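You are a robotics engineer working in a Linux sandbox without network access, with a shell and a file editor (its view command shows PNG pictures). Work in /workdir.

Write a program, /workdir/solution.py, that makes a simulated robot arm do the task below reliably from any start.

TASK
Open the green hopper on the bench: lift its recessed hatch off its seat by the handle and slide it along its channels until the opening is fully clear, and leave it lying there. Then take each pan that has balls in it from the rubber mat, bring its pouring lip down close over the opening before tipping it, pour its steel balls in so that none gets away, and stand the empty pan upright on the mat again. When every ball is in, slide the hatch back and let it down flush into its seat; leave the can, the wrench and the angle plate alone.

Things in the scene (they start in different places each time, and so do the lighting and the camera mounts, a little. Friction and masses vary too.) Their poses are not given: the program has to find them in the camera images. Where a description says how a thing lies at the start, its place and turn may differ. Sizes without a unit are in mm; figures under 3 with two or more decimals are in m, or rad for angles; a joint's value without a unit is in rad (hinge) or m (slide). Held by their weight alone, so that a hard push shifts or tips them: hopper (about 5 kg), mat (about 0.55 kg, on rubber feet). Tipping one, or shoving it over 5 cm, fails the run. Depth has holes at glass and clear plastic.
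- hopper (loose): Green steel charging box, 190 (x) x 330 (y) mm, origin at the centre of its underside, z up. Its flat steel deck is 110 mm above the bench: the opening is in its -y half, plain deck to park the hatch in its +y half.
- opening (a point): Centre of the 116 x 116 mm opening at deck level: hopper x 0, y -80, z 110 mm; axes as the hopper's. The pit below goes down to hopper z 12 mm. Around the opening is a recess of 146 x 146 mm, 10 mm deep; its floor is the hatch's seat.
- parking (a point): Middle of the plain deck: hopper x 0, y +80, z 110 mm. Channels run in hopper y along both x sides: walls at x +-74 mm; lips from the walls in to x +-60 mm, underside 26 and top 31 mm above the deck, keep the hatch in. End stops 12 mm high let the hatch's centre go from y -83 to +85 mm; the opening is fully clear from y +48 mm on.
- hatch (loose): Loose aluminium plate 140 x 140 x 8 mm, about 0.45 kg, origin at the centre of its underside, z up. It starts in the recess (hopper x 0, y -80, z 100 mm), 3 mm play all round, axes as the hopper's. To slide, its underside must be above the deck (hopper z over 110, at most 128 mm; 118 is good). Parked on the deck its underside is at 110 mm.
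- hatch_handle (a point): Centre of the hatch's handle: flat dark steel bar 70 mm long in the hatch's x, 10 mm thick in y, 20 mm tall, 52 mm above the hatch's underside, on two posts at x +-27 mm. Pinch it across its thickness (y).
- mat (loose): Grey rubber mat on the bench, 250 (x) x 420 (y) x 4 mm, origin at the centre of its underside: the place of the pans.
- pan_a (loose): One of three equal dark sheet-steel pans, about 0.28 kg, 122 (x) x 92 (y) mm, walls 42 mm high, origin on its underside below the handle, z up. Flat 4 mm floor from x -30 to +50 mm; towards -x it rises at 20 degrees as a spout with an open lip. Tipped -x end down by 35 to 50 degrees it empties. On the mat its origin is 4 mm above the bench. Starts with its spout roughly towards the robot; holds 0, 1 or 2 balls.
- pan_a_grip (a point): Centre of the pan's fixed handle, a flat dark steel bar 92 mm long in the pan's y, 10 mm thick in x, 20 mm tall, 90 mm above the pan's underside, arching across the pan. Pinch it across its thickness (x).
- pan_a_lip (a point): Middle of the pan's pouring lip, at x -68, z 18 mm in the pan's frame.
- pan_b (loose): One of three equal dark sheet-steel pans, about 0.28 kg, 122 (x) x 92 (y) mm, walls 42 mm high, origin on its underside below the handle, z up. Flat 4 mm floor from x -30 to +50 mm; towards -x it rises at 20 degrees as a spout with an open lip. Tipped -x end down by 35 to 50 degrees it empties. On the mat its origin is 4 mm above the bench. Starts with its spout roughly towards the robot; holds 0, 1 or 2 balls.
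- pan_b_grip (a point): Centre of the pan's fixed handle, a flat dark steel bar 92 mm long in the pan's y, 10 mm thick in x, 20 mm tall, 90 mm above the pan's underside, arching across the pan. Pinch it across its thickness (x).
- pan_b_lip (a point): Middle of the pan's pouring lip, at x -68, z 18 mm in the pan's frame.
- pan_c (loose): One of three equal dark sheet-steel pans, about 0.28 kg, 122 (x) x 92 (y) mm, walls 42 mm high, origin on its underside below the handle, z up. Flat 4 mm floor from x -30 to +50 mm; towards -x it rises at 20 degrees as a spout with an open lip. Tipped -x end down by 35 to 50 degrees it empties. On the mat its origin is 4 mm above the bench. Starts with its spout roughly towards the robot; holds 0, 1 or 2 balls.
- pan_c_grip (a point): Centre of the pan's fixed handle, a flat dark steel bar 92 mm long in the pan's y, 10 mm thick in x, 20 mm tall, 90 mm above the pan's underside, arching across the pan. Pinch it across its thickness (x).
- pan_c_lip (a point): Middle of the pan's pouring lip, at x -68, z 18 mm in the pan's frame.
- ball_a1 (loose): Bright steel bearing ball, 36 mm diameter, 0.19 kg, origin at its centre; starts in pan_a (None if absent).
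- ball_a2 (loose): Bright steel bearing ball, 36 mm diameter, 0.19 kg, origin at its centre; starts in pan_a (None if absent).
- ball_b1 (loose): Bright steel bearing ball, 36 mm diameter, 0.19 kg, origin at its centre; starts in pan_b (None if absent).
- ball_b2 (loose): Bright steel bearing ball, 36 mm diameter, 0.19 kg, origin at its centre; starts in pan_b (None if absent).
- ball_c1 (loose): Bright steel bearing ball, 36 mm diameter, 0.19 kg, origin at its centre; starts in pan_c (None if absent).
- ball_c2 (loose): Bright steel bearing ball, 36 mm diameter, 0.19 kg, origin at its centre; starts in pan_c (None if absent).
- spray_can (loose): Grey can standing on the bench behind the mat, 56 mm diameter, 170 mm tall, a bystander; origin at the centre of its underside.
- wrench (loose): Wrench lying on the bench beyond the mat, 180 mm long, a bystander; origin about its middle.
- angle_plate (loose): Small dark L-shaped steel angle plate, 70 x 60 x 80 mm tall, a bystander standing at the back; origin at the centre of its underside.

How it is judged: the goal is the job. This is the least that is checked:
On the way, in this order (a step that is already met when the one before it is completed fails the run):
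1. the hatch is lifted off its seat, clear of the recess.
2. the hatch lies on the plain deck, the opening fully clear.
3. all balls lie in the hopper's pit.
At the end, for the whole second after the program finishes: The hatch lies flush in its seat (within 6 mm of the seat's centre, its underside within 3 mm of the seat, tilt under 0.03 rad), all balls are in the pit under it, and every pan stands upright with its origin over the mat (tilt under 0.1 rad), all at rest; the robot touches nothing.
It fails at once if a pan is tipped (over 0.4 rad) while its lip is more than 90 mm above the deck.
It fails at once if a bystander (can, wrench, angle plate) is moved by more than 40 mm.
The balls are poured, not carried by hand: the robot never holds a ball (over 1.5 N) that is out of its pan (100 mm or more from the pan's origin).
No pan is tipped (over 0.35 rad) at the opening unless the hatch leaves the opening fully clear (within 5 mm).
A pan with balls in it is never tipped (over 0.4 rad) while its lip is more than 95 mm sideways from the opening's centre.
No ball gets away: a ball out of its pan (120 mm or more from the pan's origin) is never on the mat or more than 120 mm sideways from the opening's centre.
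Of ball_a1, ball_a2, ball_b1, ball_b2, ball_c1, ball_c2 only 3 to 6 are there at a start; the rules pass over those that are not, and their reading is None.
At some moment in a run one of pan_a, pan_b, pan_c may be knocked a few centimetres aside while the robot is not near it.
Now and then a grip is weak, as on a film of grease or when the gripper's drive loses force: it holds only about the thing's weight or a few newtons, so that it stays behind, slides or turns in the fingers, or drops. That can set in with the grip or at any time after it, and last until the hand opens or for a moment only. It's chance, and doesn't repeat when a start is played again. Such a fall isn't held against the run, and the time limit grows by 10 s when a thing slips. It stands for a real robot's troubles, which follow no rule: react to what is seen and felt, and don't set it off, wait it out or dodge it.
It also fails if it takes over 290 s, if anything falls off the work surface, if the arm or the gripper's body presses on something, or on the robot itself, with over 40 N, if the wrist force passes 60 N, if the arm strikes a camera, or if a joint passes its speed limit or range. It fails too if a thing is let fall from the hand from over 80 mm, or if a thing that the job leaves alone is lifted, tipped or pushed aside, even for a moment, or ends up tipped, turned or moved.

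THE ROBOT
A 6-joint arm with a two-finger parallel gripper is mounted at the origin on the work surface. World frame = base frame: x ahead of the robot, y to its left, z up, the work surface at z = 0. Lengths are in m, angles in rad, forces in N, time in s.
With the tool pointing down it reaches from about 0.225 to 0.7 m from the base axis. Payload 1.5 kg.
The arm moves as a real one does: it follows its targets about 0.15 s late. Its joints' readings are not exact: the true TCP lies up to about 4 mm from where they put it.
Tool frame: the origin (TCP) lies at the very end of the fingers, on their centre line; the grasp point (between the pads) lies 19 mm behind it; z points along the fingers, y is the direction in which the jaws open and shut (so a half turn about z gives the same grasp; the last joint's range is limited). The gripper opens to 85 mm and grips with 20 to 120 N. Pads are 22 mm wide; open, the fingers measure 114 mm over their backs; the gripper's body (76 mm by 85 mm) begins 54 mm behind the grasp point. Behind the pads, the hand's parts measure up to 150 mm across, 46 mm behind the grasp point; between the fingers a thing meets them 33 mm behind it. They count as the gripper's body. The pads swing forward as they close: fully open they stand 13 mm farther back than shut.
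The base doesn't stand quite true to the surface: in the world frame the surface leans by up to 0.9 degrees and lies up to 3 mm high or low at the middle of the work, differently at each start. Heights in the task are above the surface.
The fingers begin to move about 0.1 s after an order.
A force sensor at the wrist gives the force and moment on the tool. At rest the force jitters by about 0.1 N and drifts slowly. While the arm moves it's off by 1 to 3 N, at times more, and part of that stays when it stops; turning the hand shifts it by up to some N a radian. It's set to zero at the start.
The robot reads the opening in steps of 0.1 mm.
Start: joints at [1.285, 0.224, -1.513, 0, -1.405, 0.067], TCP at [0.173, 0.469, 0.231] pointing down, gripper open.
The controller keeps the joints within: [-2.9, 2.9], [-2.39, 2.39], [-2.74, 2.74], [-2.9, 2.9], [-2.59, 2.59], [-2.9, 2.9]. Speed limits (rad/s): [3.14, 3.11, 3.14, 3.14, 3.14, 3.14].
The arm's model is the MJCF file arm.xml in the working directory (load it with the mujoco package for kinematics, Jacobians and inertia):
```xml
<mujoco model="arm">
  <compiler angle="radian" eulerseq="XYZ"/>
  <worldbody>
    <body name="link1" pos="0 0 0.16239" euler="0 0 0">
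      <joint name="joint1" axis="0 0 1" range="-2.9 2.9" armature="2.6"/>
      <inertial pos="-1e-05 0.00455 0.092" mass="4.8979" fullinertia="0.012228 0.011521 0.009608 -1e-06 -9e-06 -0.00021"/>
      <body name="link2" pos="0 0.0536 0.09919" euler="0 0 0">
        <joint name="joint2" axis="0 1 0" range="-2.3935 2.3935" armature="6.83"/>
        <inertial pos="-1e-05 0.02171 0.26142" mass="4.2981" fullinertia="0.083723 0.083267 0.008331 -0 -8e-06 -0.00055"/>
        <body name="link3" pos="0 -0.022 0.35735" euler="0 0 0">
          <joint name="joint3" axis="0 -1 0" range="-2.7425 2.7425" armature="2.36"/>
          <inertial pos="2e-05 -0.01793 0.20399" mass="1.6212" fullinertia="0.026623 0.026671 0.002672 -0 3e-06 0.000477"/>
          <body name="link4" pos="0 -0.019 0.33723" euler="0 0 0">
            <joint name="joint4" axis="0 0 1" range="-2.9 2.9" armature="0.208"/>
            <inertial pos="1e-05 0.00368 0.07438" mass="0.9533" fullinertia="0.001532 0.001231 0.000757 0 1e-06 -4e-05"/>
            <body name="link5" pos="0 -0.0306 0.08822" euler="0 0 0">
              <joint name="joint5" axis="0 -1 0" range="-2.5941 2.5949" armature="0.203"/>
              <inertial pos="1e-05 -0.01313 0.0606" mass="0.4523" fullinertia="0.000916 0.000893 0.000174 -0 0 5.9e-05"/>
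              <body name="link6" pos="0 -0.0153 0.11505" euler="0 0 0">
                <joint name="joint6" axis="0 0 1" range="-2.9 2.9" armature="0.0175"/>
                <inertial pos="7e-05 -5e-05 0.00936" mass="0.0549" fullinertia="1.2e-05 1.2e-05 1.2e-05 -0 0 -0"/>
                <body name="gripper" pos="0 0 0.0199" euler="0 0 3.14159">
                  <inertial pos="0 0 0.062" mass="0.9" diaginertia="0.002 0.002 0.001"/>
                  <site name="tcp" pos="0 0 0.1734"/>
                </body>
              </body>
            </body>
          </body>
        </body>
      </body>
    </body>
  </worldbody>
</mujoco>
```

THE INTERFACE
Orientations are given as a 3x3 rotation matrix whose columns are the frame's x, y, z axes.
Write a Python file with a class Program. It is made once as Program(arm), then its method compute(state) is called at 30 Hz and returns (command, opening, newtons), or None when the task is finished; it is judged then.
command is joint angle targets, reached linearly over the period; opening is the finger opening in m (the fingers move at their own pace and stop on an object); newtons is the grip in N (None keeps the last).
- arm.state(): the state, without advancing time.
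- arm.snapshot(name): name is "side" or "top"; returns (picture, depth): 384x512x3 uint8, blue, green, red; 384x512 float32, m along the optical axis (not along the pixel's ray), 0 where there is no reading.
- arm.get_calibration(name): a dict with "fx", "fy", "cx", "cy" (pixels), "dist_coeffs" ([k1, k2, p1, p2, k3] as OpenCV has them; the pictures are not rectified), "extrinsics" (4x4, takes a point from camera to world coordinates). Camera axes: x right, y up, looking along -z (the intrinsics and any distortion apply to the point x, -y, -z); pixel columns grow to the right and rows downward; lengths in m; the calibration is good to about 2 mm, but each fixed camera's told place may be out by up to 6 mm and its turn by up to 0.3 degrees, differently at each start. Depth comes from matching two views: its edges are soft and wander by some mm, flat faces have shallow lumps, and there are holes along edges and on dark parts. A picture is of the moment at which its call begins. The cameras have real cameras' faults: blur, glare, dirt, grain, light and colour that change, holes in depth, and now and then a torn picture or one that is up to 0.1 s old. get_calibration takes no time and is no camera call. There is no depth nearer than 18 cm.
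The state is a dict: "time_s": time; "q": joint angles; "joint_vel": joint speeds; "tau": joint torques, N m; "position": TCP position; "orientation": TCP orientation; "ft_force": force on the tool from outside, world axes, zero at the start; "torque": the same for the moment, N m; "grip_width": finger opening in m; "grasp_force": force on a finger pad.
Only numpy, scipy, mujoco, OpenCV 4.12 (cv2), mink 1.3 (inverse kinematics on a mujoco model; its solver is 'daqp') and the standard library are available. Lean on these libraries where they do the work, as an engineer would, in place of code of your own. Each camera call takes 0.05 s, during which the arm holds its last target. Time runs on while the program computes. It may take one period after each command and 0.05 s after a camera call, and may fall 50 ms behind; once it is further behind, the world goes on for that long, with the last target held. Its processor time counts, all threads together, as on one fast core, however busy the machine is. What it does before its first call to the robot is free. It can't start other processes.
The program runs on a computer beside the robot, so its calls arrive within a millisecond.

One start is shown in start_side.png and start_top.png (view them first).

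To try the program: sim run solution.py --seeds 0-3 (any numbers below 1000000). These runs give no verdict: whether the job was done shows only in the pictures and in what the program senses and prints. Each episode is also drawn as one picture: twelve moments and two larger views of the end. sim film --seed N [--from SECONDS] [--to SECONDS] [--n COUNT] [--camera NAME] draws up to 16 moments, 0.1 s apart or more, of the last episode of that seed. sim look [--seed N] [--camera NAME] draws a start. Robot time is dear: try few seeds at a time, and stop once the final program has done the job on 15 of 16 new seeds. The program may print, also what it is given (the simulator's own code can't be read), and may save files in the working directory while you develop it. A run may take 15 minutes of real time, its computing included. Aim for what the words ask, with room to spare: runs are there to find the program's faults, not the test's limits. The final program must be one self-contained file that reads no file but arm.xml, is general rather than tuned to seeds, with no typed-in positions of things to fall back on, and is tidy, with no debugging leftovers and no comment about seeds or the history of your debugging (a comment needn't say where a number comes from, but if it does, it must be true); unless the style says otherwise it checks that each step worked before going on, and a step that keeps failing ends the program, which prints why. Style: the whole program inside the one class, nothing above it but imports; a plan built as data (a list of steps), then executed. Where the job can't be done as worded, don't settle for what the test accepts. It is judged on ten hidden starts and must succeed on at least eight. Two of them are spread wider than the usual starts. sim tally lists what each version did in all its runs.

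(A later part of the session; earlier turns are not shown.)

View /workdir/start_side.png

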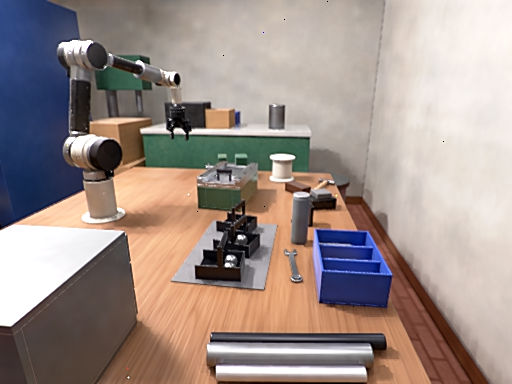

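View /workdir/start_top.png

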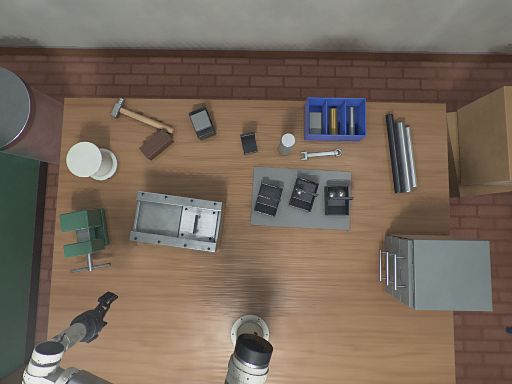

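```bash
cd /workdir; cat > per.py <<'E'
import cv2
import numpy as np
from scipy.optimize import least_squares
from scipy.spatial.transform import Rotation
from scipy import ndimage

class P:
    HOPPER = np.array([[-95, 95, -165, 165, 0, 110], [-95, -60, -165, 165, 110, 141], [60, 95, -165, 165, 110, 141],
                       [-60, 60, -165, -153, 110, 122], [-60, 60, 155, 165, 110, 122]]) / 1000
    HATCH = np.array([[-70, 70, -70, 70, 0, 8], [-35, 35, -5, 5, 42, 62]]) / 1000
    PAN = np.array([[-68, 54, -46, 46, 0, 4], [-68, -55, -46, 46, 4, 16], [-55, -42, -46, 46, 4, 11],
                    [-68, 54, -46, -42, 0, 42], [-68, 54, 42, 46, 0, 42], [50, 54, -46, 46, 0, 42],
                    [-5, 5, -46, -42, 42, 80], [-5, 5, 42, 46, 42, 80], [-5, 5, -46, 46, 80, 100]]) / 1000
    CELL=.004; FINE=3; BLUR=0.8
    def __init__(self,cal):
        self.K=np.array([[cal['fx'],0,cal['cx']],[0,cal['fy'],cal['cy']],[0,0,1]]);self.cal=cal
        u,v=np.meshgrid(np.arange(512.),np.arange(384.))
        xy=cv2.undistortPoints(np.stack([u,v],-1).reshape(-1,1,2),self.K,cal['dist_coeffs']).reshape(384,512,2)
        self.rays=np.dstack([xy[...,0],-xy[...,1],-np.ones((384,512))])@cal['extrinsics'][:3,:3].T
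        self.eye=cal['extrinsics'][:3,3].copy()
    @staticmethod
    def pose(x=0.,y=0.,z=0.,yaw=0.,pitch=0.,roll=0.):
        T=np.eye(4);T[:3,:3]=Rotation.from_euler('ZYX',[yaw,pitch,roll]).as_matrix();T[:3,3]=x,y,z
        return T
    def look(self,shots):
        d=np.sort([np.where(s[1]>0,s[1],np.nan) for s in shots],axis=0)
        n=np.isfinite(d).sum(0,keepdims=True)
        self.depth=(np.take_along_axis(d,np.maximum(n-1,0)//2,0)+np.take_along_axis(d,n//2,0))[0]/2
        self.picture=np.mean([s[0] for s in shots],axis=0)
        self.cloud=self.eye+self.rays*self.depth[...,None]
    def level(self):
        p=self.cloud.reshape(-1,3);r=np.hypot(p[:,0],p[:,1])
        p=p[(abs(p[:,2])<.03)&(p[:,0]>.1)&(r<.85)]
        mid=p.mean(0);A=np.c_[p[:,:2]-mid[:2],np.ones(len(p))];k=np.ones(len(p),bool)
        for _ in range(4):
            w=np.linalg.lstsq(A[k],p[k,2],rcond=None)[0];e=p[:,2]-A@w;k=abs(e)<2.5*e[k].std()
        R=Rotation.from_rotvec([w[1],-w[0],0]).as_matrix()
        self.eye=R.T@(self.eye-[mid[0],mid[1],w[2]])+[mid[0],mid[1],0]
        self.rays=self.rays@R
        self.cloud=self.eye+self.rays*self.depth[...,None]
    def chart(self,values):
        ok=np.isfinite(self.depth)
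        ij=np.round((self.cloud[ok][:,:2]-[0,-.8])/self.CELL).astype(int)
        k=np.all((ij>=0)&(ij<[225,400]),axis=1)
        g=np.full((225,400),-np.inf,np.float32)
        np.maximum.at(g,tuple(ij[k].T),values[ok][k].astype(np.float32))
        near=ndimage.distance_transform_edt(np.isinf(g),return_distances=False,return_indices=True)
        return g[tuple(near)]
    def stamp(self,boxes,yaw,margin):
        n=int((np.hypot(abs(boxes[:,:2]).max(),abs(boxes[:,2:4]).max())+margin)/self.CELL)+1
        i,j=np.mgrid[-n:n+1,-n:n+1]*self.CELL
        x,y=np.cos(yaw)*i+np.sin(yaw)*j,np.cos(yaw)*j-np.sin(yaw)*i
        b=boxes[:,:,None,None]
        out=np.max([b[:,0]-x,x-b[:,1],b[:,2]-y,y-b[:,3]],axis=0)
        return np.max((out<self.CELL/4)*b[:,5],0).astype('f4'),(out.min(0)<margin).astype('f4'),n
    def search(self,boxes,count,spacing):
        g=cv2.GaussianBlur(self.chart(self.cloud[...,2].clip(0,.2)),(0,0),1)
        yaws=np.radians(np.arange(-180,180,6));cost=[]
        for yaw in yaws:
            t,m,n=self.stamp(boxes,yaw,.008)
            t=cv2.GaussianBlur(t,(0,0),1)
            cost.append(cv2.matchTemplate(np.pad(g,n),t,cv2.TM_SQDIFF,mask=m)/m.sum())
        cost=np.array(cost);best=cost.min(0);out=[]
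        for _ in range(count):
            i,j=np.unravel_index(best.argmin(),best.shape)
            out.append((np.array([i*self.CELL,j*self.CELL-.8,0,yaws[cost[:,i,j].argmin()],0,0]),best[i,j]**.5))
            cv2.circle(best,(int(j),int(i)),int(spacing/self.CELL),1.,-1)
        return out
    def render(self,boxes,T,rays):
        o=(T[:3,:3].T@(self.eye-T[:3,3])).astype('f4')
        inv=1/np.moveaxis(rays@T[:3,:3].astype('f4'),-1,0).copy()
        depth=np.float32(-self.eye[2])/rays[...,2]
        for b in boxes.astype('f4'):
            a,c=(b[::2]-o)[:,None,None]*inv,(b[1::2]-o)[:,None,None]*inv
            near,far=np.minimum(a,c).max(0),np.maximum(a,c).min(0)
            depth=np.where(near<far,np.minimum(depth,near),depth)
        h=np.float32(self.eye[2])+depth*rays[...,2]
        h=cv2.resize(h,None,fx=1/self.FINE,fy=1/self.FINE,interpolation=cv2.INTER_AREA)
        return cv2.GaussianBlur(h,(0,0),self.BLUR)
    def window(self,boxes,T,margin):
        mask=np.zeros(self.depth.shape,bool)
        lo,hi=boxes[:,::2].min(0)-margin,boxes[:,1::2].max(0)+margin
        o=T[:3,:3].T@(self.eye-T[:3,3]);d=self.rays@T[:3,:3]
        a,c=(lo-o)/d,(hi-o)/d
        mask=np.minimum(a,c).max(-1)<np.maximum(a,c).min(-1)
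        x,y,w,h=cv2.boundingRect(mask.astype('u1'))
        return np.s_[y:y+h,x:x+w],mask
    def fit(self,boxes,guess,free=(0,1,3)):
        free=list(free)
        win,mask=self.window(boxes,self.pose(*guess),.012)
        rays=cv2.resize(self.rays[win].astype('f4'),None,fx=self.FINE,fy=self.FINE)
        seen=self.cloud[win][...,2];ok=mask[win]&np.isfinite(seen)
        step=np.array([.001,.001,.001,.01,.01,.01])[free]
        def full(v):
            p=guess.copy();p[free]+=v*step;return p
        def miss(v): return (seen-self.render(boxes,self.pose(*full(v)),rays))[ok]
        jac=lambda v:np.transpose([(miss(v+e)-miss(v-e))/2 for e in np.eye(len(v))]).astype(float)
        r=least_squares(miss,np.zeros(len(free)),jac,loss='soft_l1',f_scale=.008,max_nfev=12,ftol=1e-4,x_scale=5.)
        self.dbg=(win,self.render(boxes,self.pose(*full(r.x)),rays),ok)
        return full(r.x),np.abs(r.fun).mean()
E
cat > t1.py <<'E'
from per import *
import pickle,time,sys
cv2.setNumThreads(1)
np.set_printoptions(precision=4,suppress=True)
rows=[]
for i in range(8):
    d=pickle.load(open(f'data/s{i}.pkl','rb'));p=P(d['cal_top']);t=time.process_time();p.look(d['top']);p.level()
    HB=np.vstack([p.HOPPER,p.HATCH+[0,0,-.08,-.08,.1,.1]])
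    t1=time.process_time();c=p.search(HB,1,.1)[0];t2=time.process_time();h=p.fit(HB,c[0]);t3=time.process_time();print(i,c,h)
    cs=p.search(p.PAN,5,.07);t4=time.process_time();row=[]
    for k,c in enumerate(cs):
        c[0][2]=.004
        f=p.fit(p.PAN,c[0]);print('   ',c[0][[0,1,3]],round(c[1],4),f[0][[0,1,3]],round(f[1],4))
        if k<3:
            win,m,ok=p.dbg
            col=lambda a:cv2.resize(cv2.applyColorMap(np.clip(np.nan_to_num(a)*255,0,255).astype('u1'),cv2.COLORMAP_TURBO),(220,220),interpolation=cv2.INTER_NEAREST)
            im=cv2.resize(p.picture[win].astype('u1'),(220,220),interpolation=cv2.INTER_CUBIC)
            mm=cv2.resize(m,(220,220),interpolation=cv2.INTER_CUBIC)
            im=cv2.convertScaleAbs(im,alpha=1.6)
            for lv in(.012,.055): cv2.drawContours(im,cv2.findContours((mm>lv).astype('u1'),cv2.RETR_EXTERNAL,1)[0],-1,(0,255,0))
            row+=[im,col(p.cloud[win][...,2]/.11),col((p.cloud[win][...,2]-m)/.08+.5)]
    print('  t',t1-t,t2-t1,t3-t2,t4-t3,time.process_time()-t4)
    rows.append(np.hstack(row))
cv2.imwrite('pics/a.png',np.vstack(rows))
E
OMP_NUM_THREADS=1 python t1.py
```

View /workdir/pics/a.png

```text
0 (array([ 0.636 ,  0.22  ,  0.    , -0.2094,  0.    ,  0.    ]), np.float32(0.020425703)) (array([ 0.6356,  0.2187,  0.    , -0.2012,  0.    ,  0.    ]), np.float64(0.005785352572540633))
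    [ 0.512  -0.06   -0.3142] 0.0125 [ 0.5122 -0.0566 -0.3202] 0.0063
    [ 0.572 -0.196  0.   ] 0.013 [ 0.5685 -0.1927  0.0167] 0.0061
    [ 0.564  -0.34   -0.1047] 0.0159 [ 0.5594 -0.3394 -0.1511] 0.0061
    [ 0.836  -0.036  -0.5236] 0.0168 [ 0.8227 -0.0268 -0.2546] 0.0103
    [0.256  0.72   0.3142] 0.0174 [0.2689 0.6998 0.3128] 0.0207
  t 0.047020965000000026 0.471465263 0.0840535979999999 0.61675671 0.3259814459999999
1 (array([0.62  , 0.196 , 0.    , 0.2094, 0.    , 0.    ]), np.float32(0.020356625)) (array([0.62  , 0.1927, 0.    , 0.1849, 0.    , 0.    ]), np.float64(0.005258925248291093))
    [ 0.512  -0.136  -0.1047] 0.0132 [ 0.5085 -0.134  -0.1537] 0.0067
    [ 0.46  -0.276  0.   ] 0.0148 [ 0.461  -0.2727 -0.0061] 0.0075
    [ 0.472  -0.408   0.3142] 0.0155 [ 0.4763 -0.4065  0.3405] 0.006
    [ 0.88   -0.028   0.5236] 0.0173 [ 0.8648 -0.036   0.3611] 0.0225
    [0.244  0.72   0.3142] 0.0175 [0.2539 0.7067 0.3372] 0.0157
  t 0.031244916999999983 0.45717403700000014 0.08656832000000003 0.6218171780000001 0.31783534699999993
2 (array([ 0.668 ,  0.16  ,  0.    , -0.2094,  0.    ,  0.    ]), np.float32(0.021779148)) (array([ 0.6632,  0.155 ,  0.    , -0.156 ,  0.    ,  0.    ]), np.float64(0.0056890173010278895))
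    [ 0.528  -0.192  -0.3142] 0.0123 [ 0.5237 -0.1911 -0.2842] 0.0059
    [ 0.568  -0.332   0.1047] 0.0134 [ 0.5674 -0.3298  0.0305] 0.0061
    [ 0.52   -0.472   0.2094] 0.0146 [ 0.5182 -0.4671  0.1332] 0.0054
    [ 0.844  -0.048  -0.8378] 0.0164 [ 0.8331 -0.0387 -0.754 ] 0.0125
    [ 0.656  -0.652  -1.5708] 0.0178 [ 0.6602 -0.6217 -1.5144] 0.0127
  t 0.03341017800000001 0.46976191300000014 0.10358476900000024 0.6225867789999997 0.33579411599999975
3 (array([ 0.468 ,  0.3   ,  0.    , -3.1416,  0.    ,  0.    ]), np.float32(0.02408749)) (array([ 0.467 ,  0.3003,  0.    , -3.1084,  0.    ,  0.    ]), np.float64(0.006426518202152944))
    [ 0.504  -0.04   -0.1047] 0.0124 [ 0.5034 -0.041  -0.1459] 0.006
    [ 0.528  -0.188  -0.1047] 0.0138 [ 0.5278 -0.1861 -0.1293] 0.0065
    [ 0.536  -0.332   0.3142] 0.0149 [ 0.5372 -0.3295  0.3437] 0.0062
    [0.836 0.012 0.   ] 0.0168 [ 0.8235  0.0085 -0.1586] 0.0112
    [ 0.792  -0.648   1.7802] 0.018 [ 0.7888 -0.6366  1.7993] 0.0157
  t 0.03045636500000004 0.4580889189999997 0.07100135200000057 0.6249927309999999 0.2983985340000004
4 (array([ 0.592 ,  0.28  ,  0.    , -0.2094,  0.    ,  0.    ]), np.float32(0.02231009)) (array([ 0.5911,  0.2811,  0.    , -0.1715,  0.    ,  0.    ]), np.float64(0.005499037569498109))
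    [ 0.592  -0.108   0.1047] 0.0098 [ 0.5888 -0.1086  0.1036] 0.0053
    [ 0.564  -0.396  -0.3142] 0.0123 [ 0.5622 -0.3921 -0.2749] 0.0042
    [ 0.608  -0.252  -0.1047] 0.0131 [ 0.6057 -0.2509 -0.1049] 0.0051
    [0.844 0.044 0.   ] 0.0154 [0.8277 0.0431 0.1401] 0.0106
    [0.112  0.624  1.0472] 0.0168 [0.0656 0.6095 1.8728] 0.1578
  t 0.032279586999999665 0.46228952199999984 0.08480180699999984 0.6342776610000005 0.31359307199999975
5 (array([ 0.496 ,  0.3   ,  0.    , -0.1047,  0.    ,  0.    ]), np.float32(0.020136198)) (array([ 0.4959,  0.2971,  0.    , -0.0881,  0.    ,  0.    ]), np.float64(0.003986913009918517))
    [ 0.464  -0.336  -0.3142] 0.0123 [ 0.4628 -0.3335 -0.3482] 0.005
    [ 0.48   -0.064   0.2094] 0.0123 [ 0.4826 -0.0643  0.2517] 0.0063
    [ 0.468  -0.2    -0.3142] 0.0134 [ 0.4654 -0.2001 -0.3382] 0.0069
    [0.856 0.048 0.   ] 0.0161 [ 0.844   0.047  -0.0074] 0.0117
    [0.252  0.716  0.3142] 0.0176 [0.262  0.6983 0.328 ] 0.0181
  t 0.032353886999999304 0.47178681499999975 0.10531934099999951 0.6320999100000009 0.30818180500000025
6 (array([ 0.656 ,  0.2   ,  0.    , -0.1047,  0.    ,  0.    ]), np.float32(0.023252979)) (array([ 0.6501,  0.1976,  0.    , -0.0501,  0.    ,  0.    ]), np.float64(0.00523730744343258))
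    [ 0.584 -0.16   0.   ] 0.0092 [ 0.582 -0.16  -0.01 ] 0.0052
    [ 0.544  -0.432   0.2094] 0.0112 [ 0.5456 -0.4272  0.2195] 0.0043
    [ 0.54   -0.3     0.1047] 0.0152 [ 0.5418 -0.2992  0.0527] 0.0079
    [0.844 0.048 0.   ] 0.0153 [0.8328 0.0452 0.0185] 0.012
    [0.124 0.584 0.   ] 0.0175 [0.124  0.584  0.0001] 0.1339
  t 0.03235587799999884 0.4745089570000012 0.12071892899999881 0.6342830540000008 0.24754744600000045
7 (array([ 0.584 ,  0.164 ,  0.    , -0.1047,  0.    ,  0.    ]), np.float32(0.019145167)) (array([ 0.5827,  0.1626,  0.    , -0.1098,  0.    ,  0.    ]), np.float64(0.004646123101859333))
    [ 0.488  -0.116  -0.3142] 0.0097 [ 0.4867 -0.1145 -0.34  ] 0.0052
    [ 0.548  -0.252   0.3142] 0.0135 [ 0.5459 -0.2466  0.3129] 0.007
    [ 0.484  -0.392  -0.1047] 0.015 [ 0.4833 -0.3886 -0.0026] 0.0058
    [0.788 0.024 0.   ] 0.0163 [ 0.7768  0.0215 -0.0051] 0.0116
    [0.14  0.588 0.   ] 0.0174 [ 0.0943  0.6166 -0.1125] 0.13
  t 0.03253851799999907 0.4589975089999996 0.10541723200000064 0.6355220429999999 0.3244402839999996
```

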